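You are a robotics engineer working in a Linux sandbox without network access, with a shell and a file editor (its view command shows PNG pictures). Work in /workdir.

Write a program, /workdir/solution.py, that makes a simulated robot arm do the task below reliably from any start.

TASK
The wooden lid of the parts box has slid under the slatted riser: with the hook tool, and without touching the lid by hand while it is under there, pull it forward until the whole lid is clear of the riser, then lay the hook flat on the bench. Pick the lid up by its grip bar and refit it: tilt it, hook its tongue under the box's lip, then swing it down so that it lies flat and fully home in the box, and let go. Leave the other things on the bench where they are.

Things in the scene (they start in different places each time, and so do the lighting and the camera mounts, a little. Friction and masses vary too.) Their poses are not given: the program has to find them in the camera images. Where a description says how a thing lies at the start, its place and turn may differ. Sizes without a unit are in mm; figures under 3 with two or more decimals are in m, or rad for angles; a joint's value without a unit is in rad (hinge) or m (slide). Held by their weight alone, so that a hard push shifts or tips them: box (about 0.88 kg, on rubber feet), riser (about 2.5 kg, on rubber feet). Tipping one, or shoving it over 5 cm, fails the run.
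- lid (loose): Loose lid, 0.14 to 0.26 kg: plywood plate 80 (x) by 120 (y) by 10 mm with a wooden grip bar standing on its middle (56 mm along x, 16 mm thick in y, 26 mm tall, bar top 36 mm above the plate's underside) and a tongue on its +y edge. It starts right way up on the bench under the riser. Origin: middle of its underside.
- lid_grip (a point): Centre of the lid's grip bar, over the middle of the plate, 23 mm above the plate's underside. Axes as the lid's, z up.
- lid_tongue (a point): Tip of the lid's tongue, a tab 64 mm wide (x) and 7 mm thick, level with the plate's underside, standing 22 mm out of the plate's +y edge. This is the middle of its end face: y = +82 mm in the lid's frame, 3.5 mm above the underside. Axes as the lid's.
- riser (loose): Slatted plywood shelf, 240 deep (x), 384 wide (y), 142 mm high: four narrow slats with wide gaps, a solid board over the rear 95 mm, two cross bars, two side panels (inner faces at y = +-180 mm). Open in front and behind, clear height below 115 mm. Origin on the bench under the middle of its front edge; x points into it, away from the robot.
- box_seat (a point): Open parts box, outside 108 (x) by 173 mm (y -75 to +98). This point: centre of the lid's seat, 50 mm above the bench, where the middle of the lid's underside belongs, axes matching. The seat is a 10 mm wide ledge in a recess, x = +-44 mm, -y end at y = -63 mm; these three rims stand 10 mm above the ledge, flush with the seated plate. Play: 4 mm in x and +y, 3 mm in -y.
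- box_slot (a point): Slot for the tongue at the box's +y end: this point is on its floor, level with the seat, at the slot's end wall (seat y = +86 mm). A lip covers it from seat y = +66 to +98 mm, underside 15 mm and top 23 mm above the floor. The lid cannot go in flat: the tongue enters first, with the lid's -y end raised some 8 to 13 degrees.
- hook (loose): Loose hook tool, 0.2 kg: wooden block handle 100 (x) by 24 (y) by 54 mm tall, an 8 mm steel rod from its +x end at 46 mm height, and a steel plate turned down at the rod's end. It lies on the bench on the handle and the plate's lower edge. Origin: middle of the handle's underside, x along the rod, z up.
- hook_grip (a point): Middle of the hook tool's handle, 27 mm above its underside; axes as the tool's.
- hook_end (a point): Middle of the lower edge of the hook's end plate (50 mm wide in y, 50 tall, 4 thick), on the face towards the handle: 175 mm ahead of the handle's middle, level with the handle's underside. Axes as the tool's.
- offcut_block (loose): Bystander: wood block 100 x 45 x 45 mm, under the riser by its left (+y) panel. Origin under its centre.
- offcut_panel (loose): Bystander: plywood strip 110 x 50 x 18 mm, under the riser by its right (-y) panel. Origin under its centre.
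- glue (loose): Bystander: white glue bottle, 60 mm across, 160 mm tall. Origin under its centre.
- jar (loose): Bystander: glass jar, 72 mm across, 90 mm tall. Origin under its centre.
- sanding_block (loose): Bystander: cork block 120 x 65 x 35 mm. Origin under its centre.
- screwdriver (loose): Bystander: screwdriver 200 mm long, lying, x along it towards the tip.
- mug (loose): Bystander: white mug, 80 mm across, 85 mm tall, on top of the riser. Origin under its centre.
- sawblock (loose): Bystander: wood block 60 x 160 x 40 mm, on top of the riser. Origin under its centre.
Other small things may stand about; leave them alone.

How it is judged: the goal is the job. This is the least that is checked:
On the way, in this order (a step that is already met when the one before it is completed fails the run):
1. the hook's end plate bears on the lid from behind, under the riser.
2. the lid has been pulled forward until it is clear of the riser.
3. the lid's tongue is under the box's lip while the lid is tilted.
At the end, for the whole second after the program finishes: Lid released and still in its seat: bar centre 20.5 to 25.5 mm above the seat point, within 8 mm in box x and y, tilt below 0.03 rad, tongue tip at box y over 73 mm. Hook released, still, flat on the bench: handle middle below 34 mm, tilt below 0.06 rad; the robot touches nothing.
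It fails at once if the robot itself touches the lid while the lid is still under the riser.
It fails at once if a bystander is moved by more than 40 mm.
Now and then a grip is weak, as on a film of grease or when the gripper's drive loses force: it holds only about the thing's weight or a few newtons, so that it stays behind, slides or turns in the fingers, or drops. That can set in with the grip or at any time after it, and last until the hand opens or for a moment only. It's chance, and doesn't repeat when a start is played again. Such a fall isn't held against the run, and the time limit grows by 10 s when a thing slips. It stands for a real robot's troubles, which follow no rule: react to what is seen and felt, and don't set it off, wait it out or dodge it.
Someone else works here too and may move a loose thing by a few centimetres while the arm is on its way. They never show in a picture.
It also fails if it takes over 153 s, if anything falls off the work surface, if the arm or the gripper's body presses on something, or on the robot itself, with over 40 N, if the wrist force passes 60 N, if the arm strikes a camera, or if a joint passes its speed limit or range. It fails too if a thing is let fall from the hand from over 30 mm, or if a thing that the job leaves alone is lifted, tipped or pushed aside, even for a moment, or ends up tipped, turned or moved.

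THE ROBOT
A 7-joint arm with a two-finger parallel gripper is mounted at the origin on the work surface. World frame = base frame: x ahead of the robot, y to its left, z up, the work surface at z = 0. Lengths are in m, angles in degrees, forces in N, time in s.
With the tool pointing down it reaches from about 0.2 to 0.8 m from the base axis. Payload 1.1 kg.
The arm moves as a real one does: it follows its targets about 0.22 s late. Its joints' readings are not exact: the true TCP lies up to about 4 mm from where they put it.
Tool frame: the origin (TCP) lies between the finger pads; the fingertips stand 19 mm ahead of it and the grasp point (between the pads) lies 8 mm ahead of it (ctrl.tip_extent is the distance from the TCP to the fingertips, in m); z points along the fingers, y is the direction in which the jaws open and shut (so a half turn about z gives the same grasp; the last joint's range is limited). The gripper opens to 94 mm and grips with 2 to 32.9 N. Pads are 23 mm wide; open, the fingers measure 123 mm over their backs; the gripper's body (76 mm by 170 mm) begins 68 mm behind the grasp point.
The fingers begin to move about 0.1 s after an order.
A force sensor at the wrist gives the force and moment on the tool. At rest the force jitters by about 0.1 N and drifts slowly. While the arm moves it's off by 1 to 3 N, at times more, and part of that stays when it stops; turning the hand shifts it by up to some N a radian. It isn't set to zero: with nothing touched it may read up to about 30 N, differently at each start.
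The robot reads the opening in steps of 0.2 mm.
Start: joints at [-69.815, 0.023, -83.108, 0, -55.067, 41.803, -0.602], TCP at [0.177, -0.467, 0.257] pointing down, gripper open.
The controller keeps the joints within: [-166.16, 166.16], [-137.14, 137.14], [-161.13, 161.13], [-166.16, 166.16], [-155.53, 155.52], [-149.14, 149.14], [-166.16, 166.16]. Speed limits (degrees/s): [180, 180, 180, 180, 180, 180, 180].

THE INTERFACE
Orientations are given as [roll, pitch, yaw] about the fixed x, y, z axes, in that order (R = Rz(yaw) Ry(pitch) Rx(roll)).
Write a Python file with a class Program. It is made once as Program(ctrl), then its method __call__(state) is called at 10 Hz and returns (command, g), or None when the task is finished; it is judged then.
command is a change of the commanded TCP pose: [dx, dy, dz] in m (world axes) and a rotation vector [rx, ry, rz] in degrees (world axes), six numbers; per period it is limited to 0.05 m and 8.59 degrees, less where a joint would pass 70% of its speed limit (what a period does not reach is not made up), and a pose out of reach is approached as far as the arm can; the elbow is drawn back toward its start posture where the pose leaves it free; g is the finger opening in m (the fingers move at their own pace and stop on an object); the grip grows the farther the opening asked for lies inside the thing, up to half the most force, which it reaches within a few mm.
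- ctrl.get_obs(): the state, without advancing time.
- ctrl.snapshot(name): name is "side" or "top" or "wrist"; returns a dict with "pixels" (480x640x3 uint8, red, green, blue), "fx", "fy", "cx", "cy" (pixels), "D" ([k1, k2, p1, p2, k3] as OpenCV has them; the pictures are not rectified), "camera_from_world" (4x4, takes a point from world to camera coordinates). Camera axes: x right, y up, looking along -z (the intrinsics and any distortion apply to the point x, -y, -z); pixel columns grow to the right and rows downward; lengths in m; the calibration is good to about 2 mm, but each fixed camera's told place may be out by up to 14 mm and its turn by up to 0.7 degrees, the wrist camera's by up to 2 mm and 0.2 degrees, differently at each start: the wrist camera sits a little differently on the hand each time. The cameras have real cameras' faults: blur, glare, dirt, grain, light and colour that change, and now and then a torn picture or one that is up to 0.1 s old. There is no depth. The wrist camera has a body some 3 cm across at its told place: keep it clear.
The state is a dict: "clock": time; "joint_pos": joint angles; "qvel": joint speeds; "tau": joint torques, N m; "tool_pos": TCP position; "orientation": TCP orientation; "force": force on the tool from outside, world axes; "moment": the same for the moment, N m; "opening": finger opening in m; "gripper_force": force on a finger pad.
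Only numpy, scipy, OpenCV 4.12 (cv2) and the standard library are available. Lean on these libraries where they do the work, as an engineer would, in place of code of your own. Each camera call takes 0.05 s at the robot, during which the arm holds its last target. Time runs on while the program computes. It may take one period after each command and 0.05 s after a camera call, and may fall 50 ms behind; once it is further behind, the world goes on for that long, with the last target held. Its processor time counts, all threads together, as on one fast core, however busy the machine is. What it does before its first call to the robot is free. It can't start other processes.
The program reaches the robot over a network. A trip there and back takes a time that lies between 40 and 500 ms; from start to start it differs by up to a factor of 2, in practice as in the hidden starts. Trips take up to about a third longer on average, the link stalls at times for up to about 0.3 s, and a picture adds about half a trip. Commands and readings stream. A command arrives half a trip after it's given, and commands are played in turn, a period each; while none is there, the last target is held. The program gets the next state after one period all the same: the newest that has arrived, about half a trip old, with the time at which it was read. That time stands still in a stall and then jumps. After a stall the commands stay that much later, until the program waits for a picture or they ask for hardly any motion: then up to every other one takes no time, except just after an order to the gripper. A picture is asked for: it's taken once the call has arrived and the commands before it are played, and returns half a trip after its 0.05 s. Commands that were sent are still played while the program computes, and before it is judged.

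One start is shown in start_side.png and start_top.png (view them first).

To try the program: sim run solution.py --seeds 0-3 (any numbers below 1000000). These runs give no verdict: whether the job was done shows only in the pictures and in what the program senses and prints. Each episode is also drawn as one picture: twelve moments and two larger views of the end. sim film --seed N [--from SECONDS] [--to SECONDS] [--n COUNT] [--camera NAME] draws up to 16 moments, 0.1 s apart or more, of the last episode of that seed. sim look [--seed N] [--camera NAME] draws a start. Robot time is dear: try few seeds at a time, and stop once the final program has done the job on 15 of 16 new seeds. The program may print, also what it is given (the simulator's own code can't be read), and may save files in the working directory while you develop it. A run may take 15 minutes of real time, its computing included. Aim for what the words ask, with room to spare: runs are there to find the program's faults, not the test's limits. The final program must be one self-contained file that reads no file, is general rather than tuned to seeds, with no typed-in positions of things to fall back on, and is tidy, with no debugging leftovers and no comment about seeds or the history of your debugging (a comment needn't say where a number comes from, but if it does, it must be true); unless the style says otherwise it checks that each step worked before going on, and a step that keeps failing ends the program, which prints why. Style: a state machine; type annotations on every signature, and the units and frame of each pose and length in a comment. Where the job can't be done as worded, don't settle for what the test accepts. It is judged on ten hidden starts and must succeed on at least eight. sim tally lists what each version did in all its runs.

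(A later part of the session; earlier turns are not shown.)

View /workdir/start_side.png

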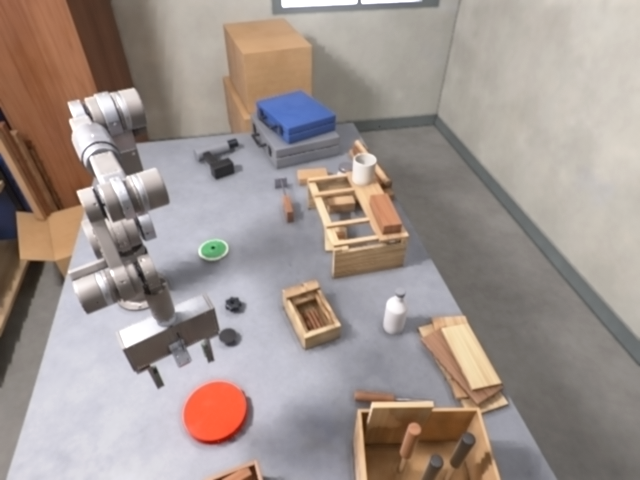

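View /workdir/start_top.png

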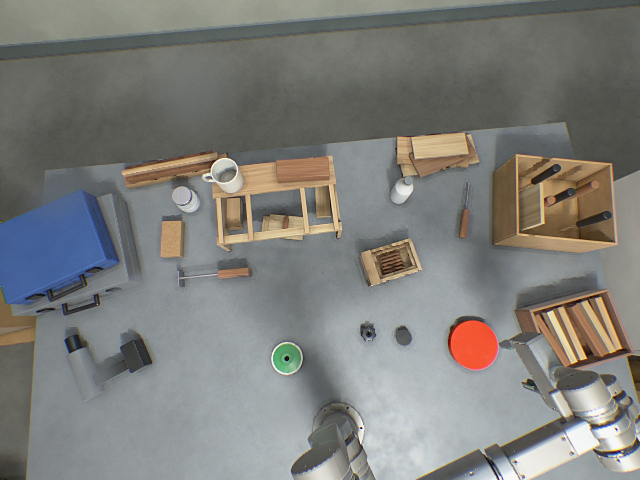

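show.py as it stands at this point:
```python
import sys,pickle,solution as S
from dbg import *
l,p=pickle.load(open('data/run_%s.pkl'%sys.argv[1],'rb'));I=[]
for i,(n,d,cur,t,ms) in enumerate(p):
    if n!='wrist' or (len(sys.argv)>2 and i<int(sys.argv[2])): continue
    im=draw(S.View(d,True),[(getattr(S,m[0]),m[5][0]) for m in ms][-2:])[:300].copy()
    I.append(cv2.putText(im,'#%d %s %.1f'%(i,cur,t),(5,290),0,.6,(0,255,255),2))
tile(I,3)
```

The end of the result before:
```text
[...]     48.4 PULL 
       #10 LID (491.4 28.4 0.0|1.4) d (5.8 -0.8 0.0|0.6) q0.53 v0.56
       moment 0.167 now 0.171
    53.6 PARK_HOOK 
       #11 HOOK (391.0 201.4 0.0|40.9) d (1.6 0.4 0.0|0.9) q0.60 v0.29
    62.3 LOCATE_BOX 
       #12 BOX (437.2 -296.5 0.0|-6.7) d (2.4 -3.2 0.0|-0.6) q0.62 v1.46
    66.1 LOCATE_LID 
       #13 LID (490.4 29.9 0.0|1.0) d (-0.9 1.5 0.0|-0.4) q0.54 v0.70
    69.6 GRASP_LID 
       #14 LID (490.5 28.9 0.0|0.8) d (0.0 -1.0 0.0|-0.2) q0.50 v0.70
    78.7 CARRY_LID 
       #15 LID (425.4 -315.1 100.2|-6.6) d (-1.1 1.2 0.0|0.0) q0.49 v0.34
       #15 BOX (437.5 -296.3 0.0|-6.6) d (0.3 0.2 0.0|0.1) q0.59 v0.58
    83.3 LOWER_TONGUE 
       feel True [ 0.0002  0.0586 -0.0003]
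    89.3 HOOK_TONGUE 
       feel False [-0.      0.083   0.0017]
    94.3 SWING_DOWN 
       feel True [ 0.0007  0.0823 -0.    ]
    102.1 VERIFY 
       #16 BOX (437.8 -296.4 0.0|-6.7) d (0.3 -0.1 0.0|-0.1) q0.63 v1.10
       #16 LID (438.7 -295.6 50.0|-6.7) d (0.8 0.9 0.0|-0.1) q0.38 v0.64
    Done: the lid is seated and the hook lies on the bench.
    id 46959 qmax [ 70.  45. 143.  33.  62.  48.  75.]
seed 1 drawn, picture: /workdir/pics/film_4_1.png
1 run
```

```bash
cd /workdir; python3 show.py 46959; cat > lg.py <<'E'
import sys,pickle,numpy as np
from scipy.spatial.transform import Rotation as R
np.set_printoptions(suppress=True,linewidth=170)
l,p=pickle.load(open('data/run_%s.pkl'%sys.argv[1],'rb'))
for c,s,T in [x for x in l if float(sys.argv[2])<=x[1]['clock']<=float(sys.argv[3])][::int(sys.argv[4])]:
    print(c[:8],'%.1f'%s['clock'],(T[:3,3]*1e3).round(1),(s['tool_pos']*1e3).round(1),s['force'].round(1),(s['moment']@T[:3,:3]).round(2),'%.1f %.1f'%(s['opening']*1e3,s['gripper_force']),abs(s['qvel']).max().round(1))
E
python3 lg.py 46959 26 36 2; python3 lg.py 46959 85 102 3
```

View /workdir/pics/film_4_1.png

View /workdir/m.png

```text
GRASP_HO 26.1 [448.9 338.4 110. ] [478.  327.3 164.8] [ 4.7 -0.  -2.2] [ 0.   -0.02 -0.01] 50.0 0.0 49.0
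GRASP_HO 26.3 [448.9 338.4 110. ] [461.3 333.7 128.2] [ 2.4 -0.8 -2.6] [-0.02 -0.03 -0.01] 50.0 0.0 14.1
GRASP_HO 26.5 [448.9 338.4 110. ] [453.5 336.8 114.7] [ 2.2 -0.7 -2.5] [-0.02 -0.03 -0.  ] 50.0 0.0 3.8
GRASP_HO 26.6 [448.9 338.4 110. ] [451.9 337.6 112.7] [ 2.2 -0.8 -2.2] [-0.01 -0.03 -0.  ] 50.0 0.0 2.0
GRASP_HO 26.8 [450.8 338.3 110.4] [449.9 338.5 110.7] [ 2.1 -1.  -1.7] [-0.02 -0.03 -0.01] 50.0 0.0 0.5
GRASP_HO 27.9 [457.8 337.2 108.3] [449.4 338.5 110. ] [ 2.4 -0.9 -1.7] [-0.01 -0.03  0.  ] 50.0 0.0 0.1
GRASP_HO 28.1 [471.  335.2 104.4] [449.4 338.5 110. ] [ 2.5 -0.8 -1.8] [-0.02 -0.03  0.  ] 50.0 0.0 0.1
GRASP_HO 28.3 [485.1 333.  100.3] [449.1 338.9 110. ] [ 2.4 -1.  -1.8] [-0.02 -0.03  0.  ] 50.0 0.0 0.1
GRASP_HO 28.5 [498.2 330.9  96.3] [448.4 339.8 107.9] [ 2.5 -0.8 -1. ] [-0.   -0.01  0.  ] 50.0 0.0 4.8
GRASP_HO 28.7 [505.3 329.8  94.3] [454.3 337.4 104.2] [ 1.7 -1.2 -1.6] [-0.02 -0.01  0.01] 50.0 0.0 18.6
GRASP_HO 28.9 [506.2 329.7  93.1] [461.7 336.3 103.6] [ 2.1 -1.2 -1.1] [-0.01  0.03  0.01] 50.0 0.0 23.9
GRASP_HO 29.1 [506.2 329.7  85.8] [475.6 333.4  99.3] [ 1.7 -1.1 -1.3] [-0.01  0.12  0.  ] 50.0 0.0 34.7
GRASP_HO 29.3 [506.2 329.7  75.7] [491.9 330.2  94.3] [-0.1 -1.4 -0.8] [-0.01  0.21  0.01] 50.0 0.0 36.4
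GRASP_HO 29.5 [506.2 329.7  72. ] [500.  329.4  91.7] [ 0.6 -0.4 -1.2] [-0.01  0.26  0.01] 50.0 0.0 20.7
GRASP_HO 29.7 [506.2 329.7  72. ] [503.7 329.9  91.2] [ 0.5 -0.4 -0.2] [-0.01  0.27  0.01] 50.0 0.0 5.8
GRASP_HO 29.9 [506.2 329.7  72. ] [505.6 330.5  90.5] [ 0.2 -1.  -0.3] [-0.02  0.28  0.02] 50.0 0.0 3.5
GRASP_HO 30.1 [506.2 329.7  72. ] [506.2 330.7  83.4] [ 0.1 -0.5 -0.2] [-0.01  0.28  0.01] 50.0 0.0 4.9
GRASP_HO 30.3 [506.2 329.7  72. ] [505.5 329.9  75.6] [ 0.6 -0.6 -0.4] [-0.01  0.29  0.01] 50.0 0.0 3.1
GRASP_HO 30.5 [506.2 329.7  72. ] [505.5 329.9  71.9] [ 0.4 -0.6 -0.4] [-0.01  0.28  0.01] 50.0 0.0 0.4
GRASP_HO 30.7 [505.6 329.9  67.9] [505.5 329.9  71.6] [ 0.4 -0.3 -0.3] [-0.01  0.28  0.01] 50.0 0.0 0.2
GRASP_HO 30.9 [505.8 329.8  56.4] [505.5 329.9  71.4] [ 0.5 -0.4 -0.1] [-0.01  0.28  0.01] 50.0 0.0 0.1
GRASP_HO 31.1 [506.1 329.7  44.8] [505.5 329.8  71.4] [ 0.5 -0.4 -0.3] [-0.01  0.28  0.01] 50.0 0.0 0.1
GRASP_HO 31.3 [506.2 329.7  41. ] [505.5 329.9  71.3] [ 0.5 -0.3 -0.2] [-0.01  0.28  0.01] 50.0 0.0 0.1
GRASP_HO 31.5 [506.2 329.7  41. ] [505.6 330.1  70.7] [ 0.4 -0.3  0.2] [-0.01  0.26  0.  ] 50.0 0.0 1.5
GRASP_HO 31.7 [506.2 329.7  41. ] [505.7 329.9  61.2] [-0.1 -0.9  0.4] [-0.01  0.28  0.01] 50.0 0.0 5.0
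GRASP_HO 31.9 [506.2 329.7  41. ] [505.7 329.5  49.4] [ 0.4 -0.8 -0.8] [-0.01  0.29  0.01] 50.0 0.0 4.5
GRASP_HO 32.1 [506.2 329.7  41. ] [505.8 329.6  43.5] [ 0.2 -0.4 -0.6] [-0.01  0.28  0.01] 50.0 0.0 2.2
GRASP_HO 32.3 [506.2 329.7  41. ] [506.  329.7  41.1] [ 0.1 -0.6 -0.2] [-0.01  0.28  0.01] 50.0 0.0 0.4
GRASP_HO 32.5 [506.2 329.7  41. ] [506.1 329.8  40.9] [ 0.3 -0.6 -0.3] [-0.01  0.28  0.01] 50.0 0.0 0.1
GRASP_HO 32.7 [506.2 329.7  41. ] [506.  329.8  40.7] [ 0.2 -0.6 -0.2] [-0.01  0.28  0.01] 50.0 0.0 0.1
GRASP_HO 32.9 [506.2 329.7  41. ] [506.  329.8  40.6] [ 0.3 -0.5 -0.1] [-0.01  0.28  0.02] 50.0 0.0 0.1
GRASP_HO 33.1 [506.2 329.7  41. ] [506.1 329.8  40.6] [ 0.1 -0.6 -0.2] [-0.01  0.28  0.01] 48.4 0.0 0.1
GRASP_HO 33.3 [506.2 329.7  41. ] [506.1 329.9  40.6] [ 0.1 -0.6  0.1] [-0.    0.3  -0.01] 23.9 16.4 0.1
GRASP_HO 33.5 [506.2 329.7  41. ] [506.1 329.9  40.6] [-0.  -0.5  0. ] [0.   0.31 0.  ] 23.9 16.4 0.2
GRASP_HO 33.7 [506.2 329.7  44.8] [506.1 329.9  40.6] [ 0.  -0.6 -0.1] [-0.   0.3  0. ] 23.9 16.4 0.2
GRASP_HO 33.9 [506.2 329.7  56. ] [506.1 329.9  40.6] [ 0.  -0.6  0. ] [ 0.    0.31 -0.  ] 23.9 16.4 0.1
GRASP_HO 34.1 [506.2 329.7  67.3] [506.1 329.9  40.6] [-0.1 -0.9 -0.1] [-0.08  0.29  0.01] 23.9 16.4 0.2
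GRASP_HO 34.3 [506.2 329.7  71. ] [506.1 329.9  40.6] [ 0.1 -1.1  0.1] [-0.09  0.29  0.  ] 23.9 16.4 0.1
GRASP_HO 34.4 [506.2 329.7  71. ] [506.1 329.9  40.6] [ 0.1 -1.1 -0.1] [-0.08  0.29  0.01] 23.9 16.4 0.1
GRASP_HO 34.7 [506.2 329.7  71. ] [503.9 325.9  42.8] [ 0.2 -1.1 -2.7] [-0.02  0.46  0.01] 23.9 16.4 5.5
GRASP_HO 34.9 [506.2 329.7  71. ] [504.3 327.4  54.7] [ 0.7 -1.6 -3. ] [-0.    0.45  0.02] 23.9 16.4 6.4
GRASP_HO 35.1 [506.2 329.7  71. ] [505.8 329.6  67.5] [ 0.4 -1.  -2. ] [-0.01  0.44  0.01] 23.9 16.4 2.2
GRASP_HO 35.3 [506.2 329.7  71. ] [505.7 329.7  69.7] [ 0.3 -0.6 -2.6] [-0.02  0.45  0.02] 23.9 16.4 0.5
AIM_HOOK 35.5 [497.1 326.8  71. ] [505.7 329.8  70.2] [ 0.2 -0.7 -2.4] [0.   0.45 0.01] 23.9 16.4 0.1
AIM_HOOK 35.7 [471.  315.5  71. ] [505.8 329.9  70.5] [ 0.2 -0.6 -2.3] [ 0.04  0.45 -0.02] 23.9 16.4 0.1
AIM_HOOK 35.9 [439.8 293.9  71. ] [505.8 329.9  70.5] [ 0.2 -0.6 -2.4] [ 0.08  0.45 -0.04] 23.9 16.4 0.1
LOWER_TO 85.1 [ 433.4 -312.6  106.6] [ 425.5 -311.2  132.7] [ 2.1 -0.  -4.1] [ 0.16 -0.03 -0.02] 15.9 16.4 2.6
LOWER_TO 85.5 [ 433.4 -312.6  106.6] [ 430.7 -314.4  122.7] [ 2.3 -0.1 -4.2] [ 0.17 -0.02 -0.01] 15.9 16.5 4.0
LOWER_TO 85.8 [ 433.4 -312.6  106.6] [ 434.7 -315.7  113.8] [ 2.1  0.1 -3.5] [ 0.16 -0.03 -0.01] 15.9 16.5 2.8
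LOWER_TO 86.1 [ 433.4 -312.6  106.6] [ 433.8 -313.3  107.6] [ 2.4 -0.1 -4.2] [ 0.16 -0.02 -0.02] 15.9 16.5 0.6
LOWER_TO 86.4 [ 433.4 -312.6  105.8] [ 433.7 -312.9  106.7] [ 2.3 -0.3 -4.2] [ 0.16 -0.02 -0.01] 15.9 16.4 0.2
LOWER_TO 86.7 [ 433.4 -312.6  104.6] [ 433.4 -313.3  106.6] [ 2.2 -0.1 -4.1] [ 0.16 -0.03 -0.01] 15.9 16.5 0.2
LOWER_TO 87.0 [ 433.4 -312.6  103.4] [ 433.4 -313.2  106.6] [ 2.2 -0.2 -4.2] [ 0.16 -0.03 -0.01] 15.9 16.5 0.1
LOWER_TO 87.3 [ 433.4 -312.6  102.2] [ 433.3 -313.2  105.9] [ 2.2 -0.2 -4.2] [ 0.17  0.   -0.02] 15.9 16.4 0.8
LOWER_TO 87.6 [ 433.4 -312.6  101. ] [ 433.4 -313.2  104.8] [ 2.3 -0.1 -4. ] [ 0.17 -0.03 -0.02] 15.9 16.4 0.3
LOWER_TO 87.9 [ 433.4 -312.6   99.8] [ 433.4 -313.1  103.5] [ 2.3 -0.1 -4. ] [ 0.16 -0.03 -0.02] 15.9 16.4 0.3
LOWER_TO 88.2 [ 433.4 -312.6   98.6] [ 433.5 -313.1  102.3] [ 2.3 -0.2 -4.2] [ 0.16 -0.02 -0.02] 15.9 16.5 0.3
LOWER_TO 88.5 [ 433.4 -312.6   97.4] [ 433.5 -313.   101. ] [ 2.5 -0.2 -4. ] [ 0.16 -0.03 -0.01] 15.9 16.4 0.4
LOWER_TO 88.8 [ 433.4 -312.6   96.2] [ 433.5 -313.    99.6] [ 2.3 -0.2 -4. ] [ 0.16 -0.02 -0.01] 15.9 16.5 0.2
LOWER_TO 89.1 [ 433.4 -312.6   95. ] [ 433.5 -312.9   98.6] [ 2.3 -0.2 -4.3] [ 0.16 -0.02 -0.01] 15.9 16.5 0.3
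HOOK_TON 89.3 [ 433.6 -313.    98.5] [ 433.7 -313.    98. ] [ 1.6 -0.8 -1.4] [0.16 0.11 0.03] 15.9 16.5 0.2
HOOK_TON 89.6 [ 433.4 -312.9  100. ] [ 434.1 -313.2   97. ] [ 1.6 -1.7  0.4] [0.06 0.09 0.03] 16.1 16.5 0.4
HOOK_TON 90.0 [ 433.4 -312.9  100.2] [ 434.  -313.1   95.4] [ 2.3 -1.7  0.6] [ 0.06 -0.04 -0.02] 16.3 16.5 0.2
HOOK_TON 90.3 [ 433.4 -312.9  100.2] [ 433.6 -312.8   95.3] [ 3.2 -1.5  0.1] [ 0.15 -0.25 -0.11] 16.3 16.5 1.0
HOOK_TON 90.6 [ 433.4 -312.9  100.2] [ 431.8 -312.    95.5] [ 3.2  0.2 -1.2] [ 0.38 -0.22 -0.09] 16.3 16.4 1.2
HOOK_TON 90.9 [ 433.6 -311.   100.2] [ 432.3 -312.3   98.3] [ 2.3 -0.4 -4.5] [ 0.16 -0.04 -0.02] 15.9 16.4 0.5
HOOK_TON 91.2 [ 434.  -308.1  100.2] [ 433.1 -312.8   99.8] [ 2.3 -0.2 -4.3] [ 0.16 -0.03 -0.02] 15.9 16.4 0.2
HOOK_TON 91.5 [ 434.3 -305.2  100.2] [ 433.3 -312.9  100.1] [ 2.3 -0.1 -4.3] [ 0.16 -0.02 -0.02] 15.9 16.4 0.1
HOOK_TON 91.8 [ 434.6 -302.3  100.2] [ 433.5 -313.   101.3] [ 2.3 -0.4 -4.3] [ 0.16 -0.03 -0.01] 15.9 16.4 1.1
HOOK_TON 92.1 [ 435.  -299.4  100.2] [ 435.9 -310.4  102.9] [ 2.4 -0.3 -4.7] [ 0.16 -0.03 -0.01] 15.9 16.4 1.6
HOOK_TON 92.4 [ 435.3 -296.5  100.2] [ 435.  -306.   100.9] [ 2.6 -0.3 -4.3] [ 0.17 -0.02 -0.01] 15.9 16.4 1.1
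HOOK_TON 92.7 [ 435.6 -293.6  100.2] [ 434.9 -302.5  100.3] [ 2.2 -0.7 -4.2] [ 0.16 -0.02 -0.02] 15.9 16.4 1.2
HOOK_TON 93.0 [ 436.  -290.7  100.2] [ 435.  -299.9  100.2] [ 2.3 -0.1 -4. ] [ 0.15 -0.02 -0.01] 15.9 16.4 1.0
HOOK_TON 93.3 [ 436.2 -288.7  100.2] [ 435.4 -296.8  100.2] [ 2.3 -0.6 -4.4] [ 0.15 -0.03 -0.01] 15.9 16.4 1.1
HOOK_TON 93.6 [ 436.2 -288.7  100.2] [ 435.6 -294.1  100.3] [ 2.3 -0.6 -4.3] [ 0.16 -0.03 -0.01] 15.9 16.4 1.1
HOOK_TON 93.8 [ 436.2 -288.7  100.2] [ 435.9 -292.1  100.2] [ 2.3 -0.6 -4.3] [ 0.15 -0.03 -0.02] 15.9 16.4 1.2
HOOK_TON 94.2 [ 436.2 -288.7  100.2] [ 436.2 -289.3  100.2] [ 2.3 -0.5 -4.1] [ 0.17 -0.03 -0.01] 15.9 16.4 0.3
SWING_DO 94.5 [ 436.1 -289.5   99.9] [ 436.2 -289.2  100.2] [ 2.3 -0.4 -4.1] [ 0.16 -0.03 -0.01] 15.9 16.4 0.1
SWING_DO 94.8 [ 436.  -290.8   97.9] [ 436.2 -289.2  100.2] [ 2.3 -0.4 -4.2] [ 0.16 -0.03 -0.01] 15.9 16.4 0.1
SWING_DO 95.1 [ 435.8 -291.9   95.8] [ 436.3 -289.2  100.4] [ 2.4 -0.4 -4.1] [ 0.16 -0.03 -0.01] 15.9 16.4 0.1
SWING_DO 95.4 [ 435.7 -293.    93.7] [ 436.2 -287.7   99.9] [ 2.4 -2.5 -4.9] [-0.32 -0.11 -0.1 ] 15.9 16.5 6.2
SWING_DO 95.7 [ 435.6 -294.    91.6] [ 436.  -290.2   98.4] [ 2.3 -0.4 -4.6] [ 0.12 -0.03 -0.01] 15.9 16.4 4.9
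SWING_DO 96.0 [ 435.5 -295.    89.5] [ 435.6 -292.    96. ] [ 2.6 -0.3 -4.1] [ 0.09 -0.03 -0.01] 15.9 16.4 5.0
SWING_DO 96.3 [ 435.4 -296.    87.3] [ 435.4 -293.1   93.9] [ 2.3 -0.6 -4.1] [ 0.06 -0.02 -0.01] 15.9 16.4 5.0
SWING_DO 96.5 [ 435.3 -296.3   86.6] [ 435.3 -294.    92. ] [ 2.5 -0.4 -3.9] [ 0.04 -0.02 -0.01] 15.9 16.4 4.9
SWING_DO 96.8 [ 435.3 -296.3   86.6] [ 435.3 -294.9   90.3] [ 2.3 -0.8 -3.9] [ 0.02 -0.02 -0.  ] 15.9 16.4 4.7
SWING_DO 97.2 [ 435.3 -296.3   86.6] [ 435.2 -296.1   87.7] [ 2.4 -0.7 -4.1] [-0.02 -0.03  0.  ] 15.9 16.4 4.6
SWING_DO 97.5 [ 435.3 -296.3   86.2] [ 435.2 -296.7   86.7] [ 2.3 -0.8 -4.1] [-0.03 -0.03 -0.01] 15.9 16.4 0.5
SWING_DO 97.8 [ 435.3 -296.3   85.7] [ 435.3 -296.6   86.7] [ 2.2 -0.7 -3.9] [-0.03 -0.03 -0.  ] 15.9 16.4 0.1
SWING_DO 98.1 [ 435.3 -296.3   85.1] [ 435.4 -296.7   86.6] [ 2.3 -0.7 -3.7] [-0.03 -0.02 -0.01] 15.9 16.4 0.2
SWING_DO 98.4 [ 435.3 -296.3   84.5] [ 435.3 -296.6   86.4] [ 2.4 -0.7 -3.8] [-0.03 -0.02 -0.01] 15.9 16.4 0.2
SWING_DO 98.7 [ 435.3 -296.3   83.9] [ 435.2 -296.6   86.1] [ 2.3 -0.6 -3.9] [-0.03 -0.03  0.  ] 15.9 16.4 0.2
SWING_DO 99.0 [ 435.3 -296.3   83.4] [ 435.7 -296.9   85.8] [ 2.2 -0.8 -3.9] [-0.04 -0.04  0.  ] 15.9 16.4 0.6
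SWING_DO 99.3 [ 435.3 -296.3   82.8] [ 436.  -297.1   85.5] [ 2.3 -0.7 -4. ] [-0.03 -0.02 -0.01] 15.9 16.4 0.3
SWING_DO 99.6 [ 435.3 -296.3   82.2] [ 436.5 -297.5   85.2] [ 2.5 -0.8 -4. ] [-0.03 -0.02 -0.01] 15.9 16.4 0.1
SWING_DO 99.9 [ 435.3 -296.3   81.6] [ 435.9 -297.1   84.1] [ 2.5 -1.1 -2.9] [ 0.   -0.03 -0.01] 15.9 16.5 0.5
SWING_DO 100.2 [ 435.9 -297.    84. ] [ 435.9 -297.1   83.9] [1.6 0.3 3.2] [ 0.22  0.17 -0.02] 15.9 16.5 0.2
SWING_DO 100.5 [ 435.9 -297.    84. ] [ 436.  -297.1   83.8] [1.8 0.7 4.6] [ 0.32  0.09 -0.01] 15.9 16.4 0.2
SWING_DO 100.8 [ 435.9 -297.    84. ] [ 436.1 -297.1   83.6] [1.3 0.3 4.3] [ 0.21  0.2  -0.01] 15.9 16.5 0.2
SWING_DO 101.1 [ 435.9 -297.    84. ] [ 436.1 -297.1   83.6] [1.1 0.3 4.4] [ 0.21  0.2  -0.03] 15.9 16.5 0.1
SWING_DO 101.4 [ 435.9 -297.    91.5] [ 435.3 -296.5   82. ] [ 2.3 -0.8 -1.6] [-0.02 -0.03  0.  ] 51.3 0.0 0.3
SWING_DO 101.6 [ 435.9 -297.   127.1] [ 434.7 -296.9   82. ] [ 2.2 -0.8 -1.6] [-0.02 -0.03 -0.  ] 52.1 0.0 0.4
SWING_DO 102.0 [ 435.9 -297.   144. ] [ 435.7 -297.8   83.3] [ 2.2 -0.7 -1.8] [-0.02 -0.03  0.  ] 52.1 0.0 0.3
```

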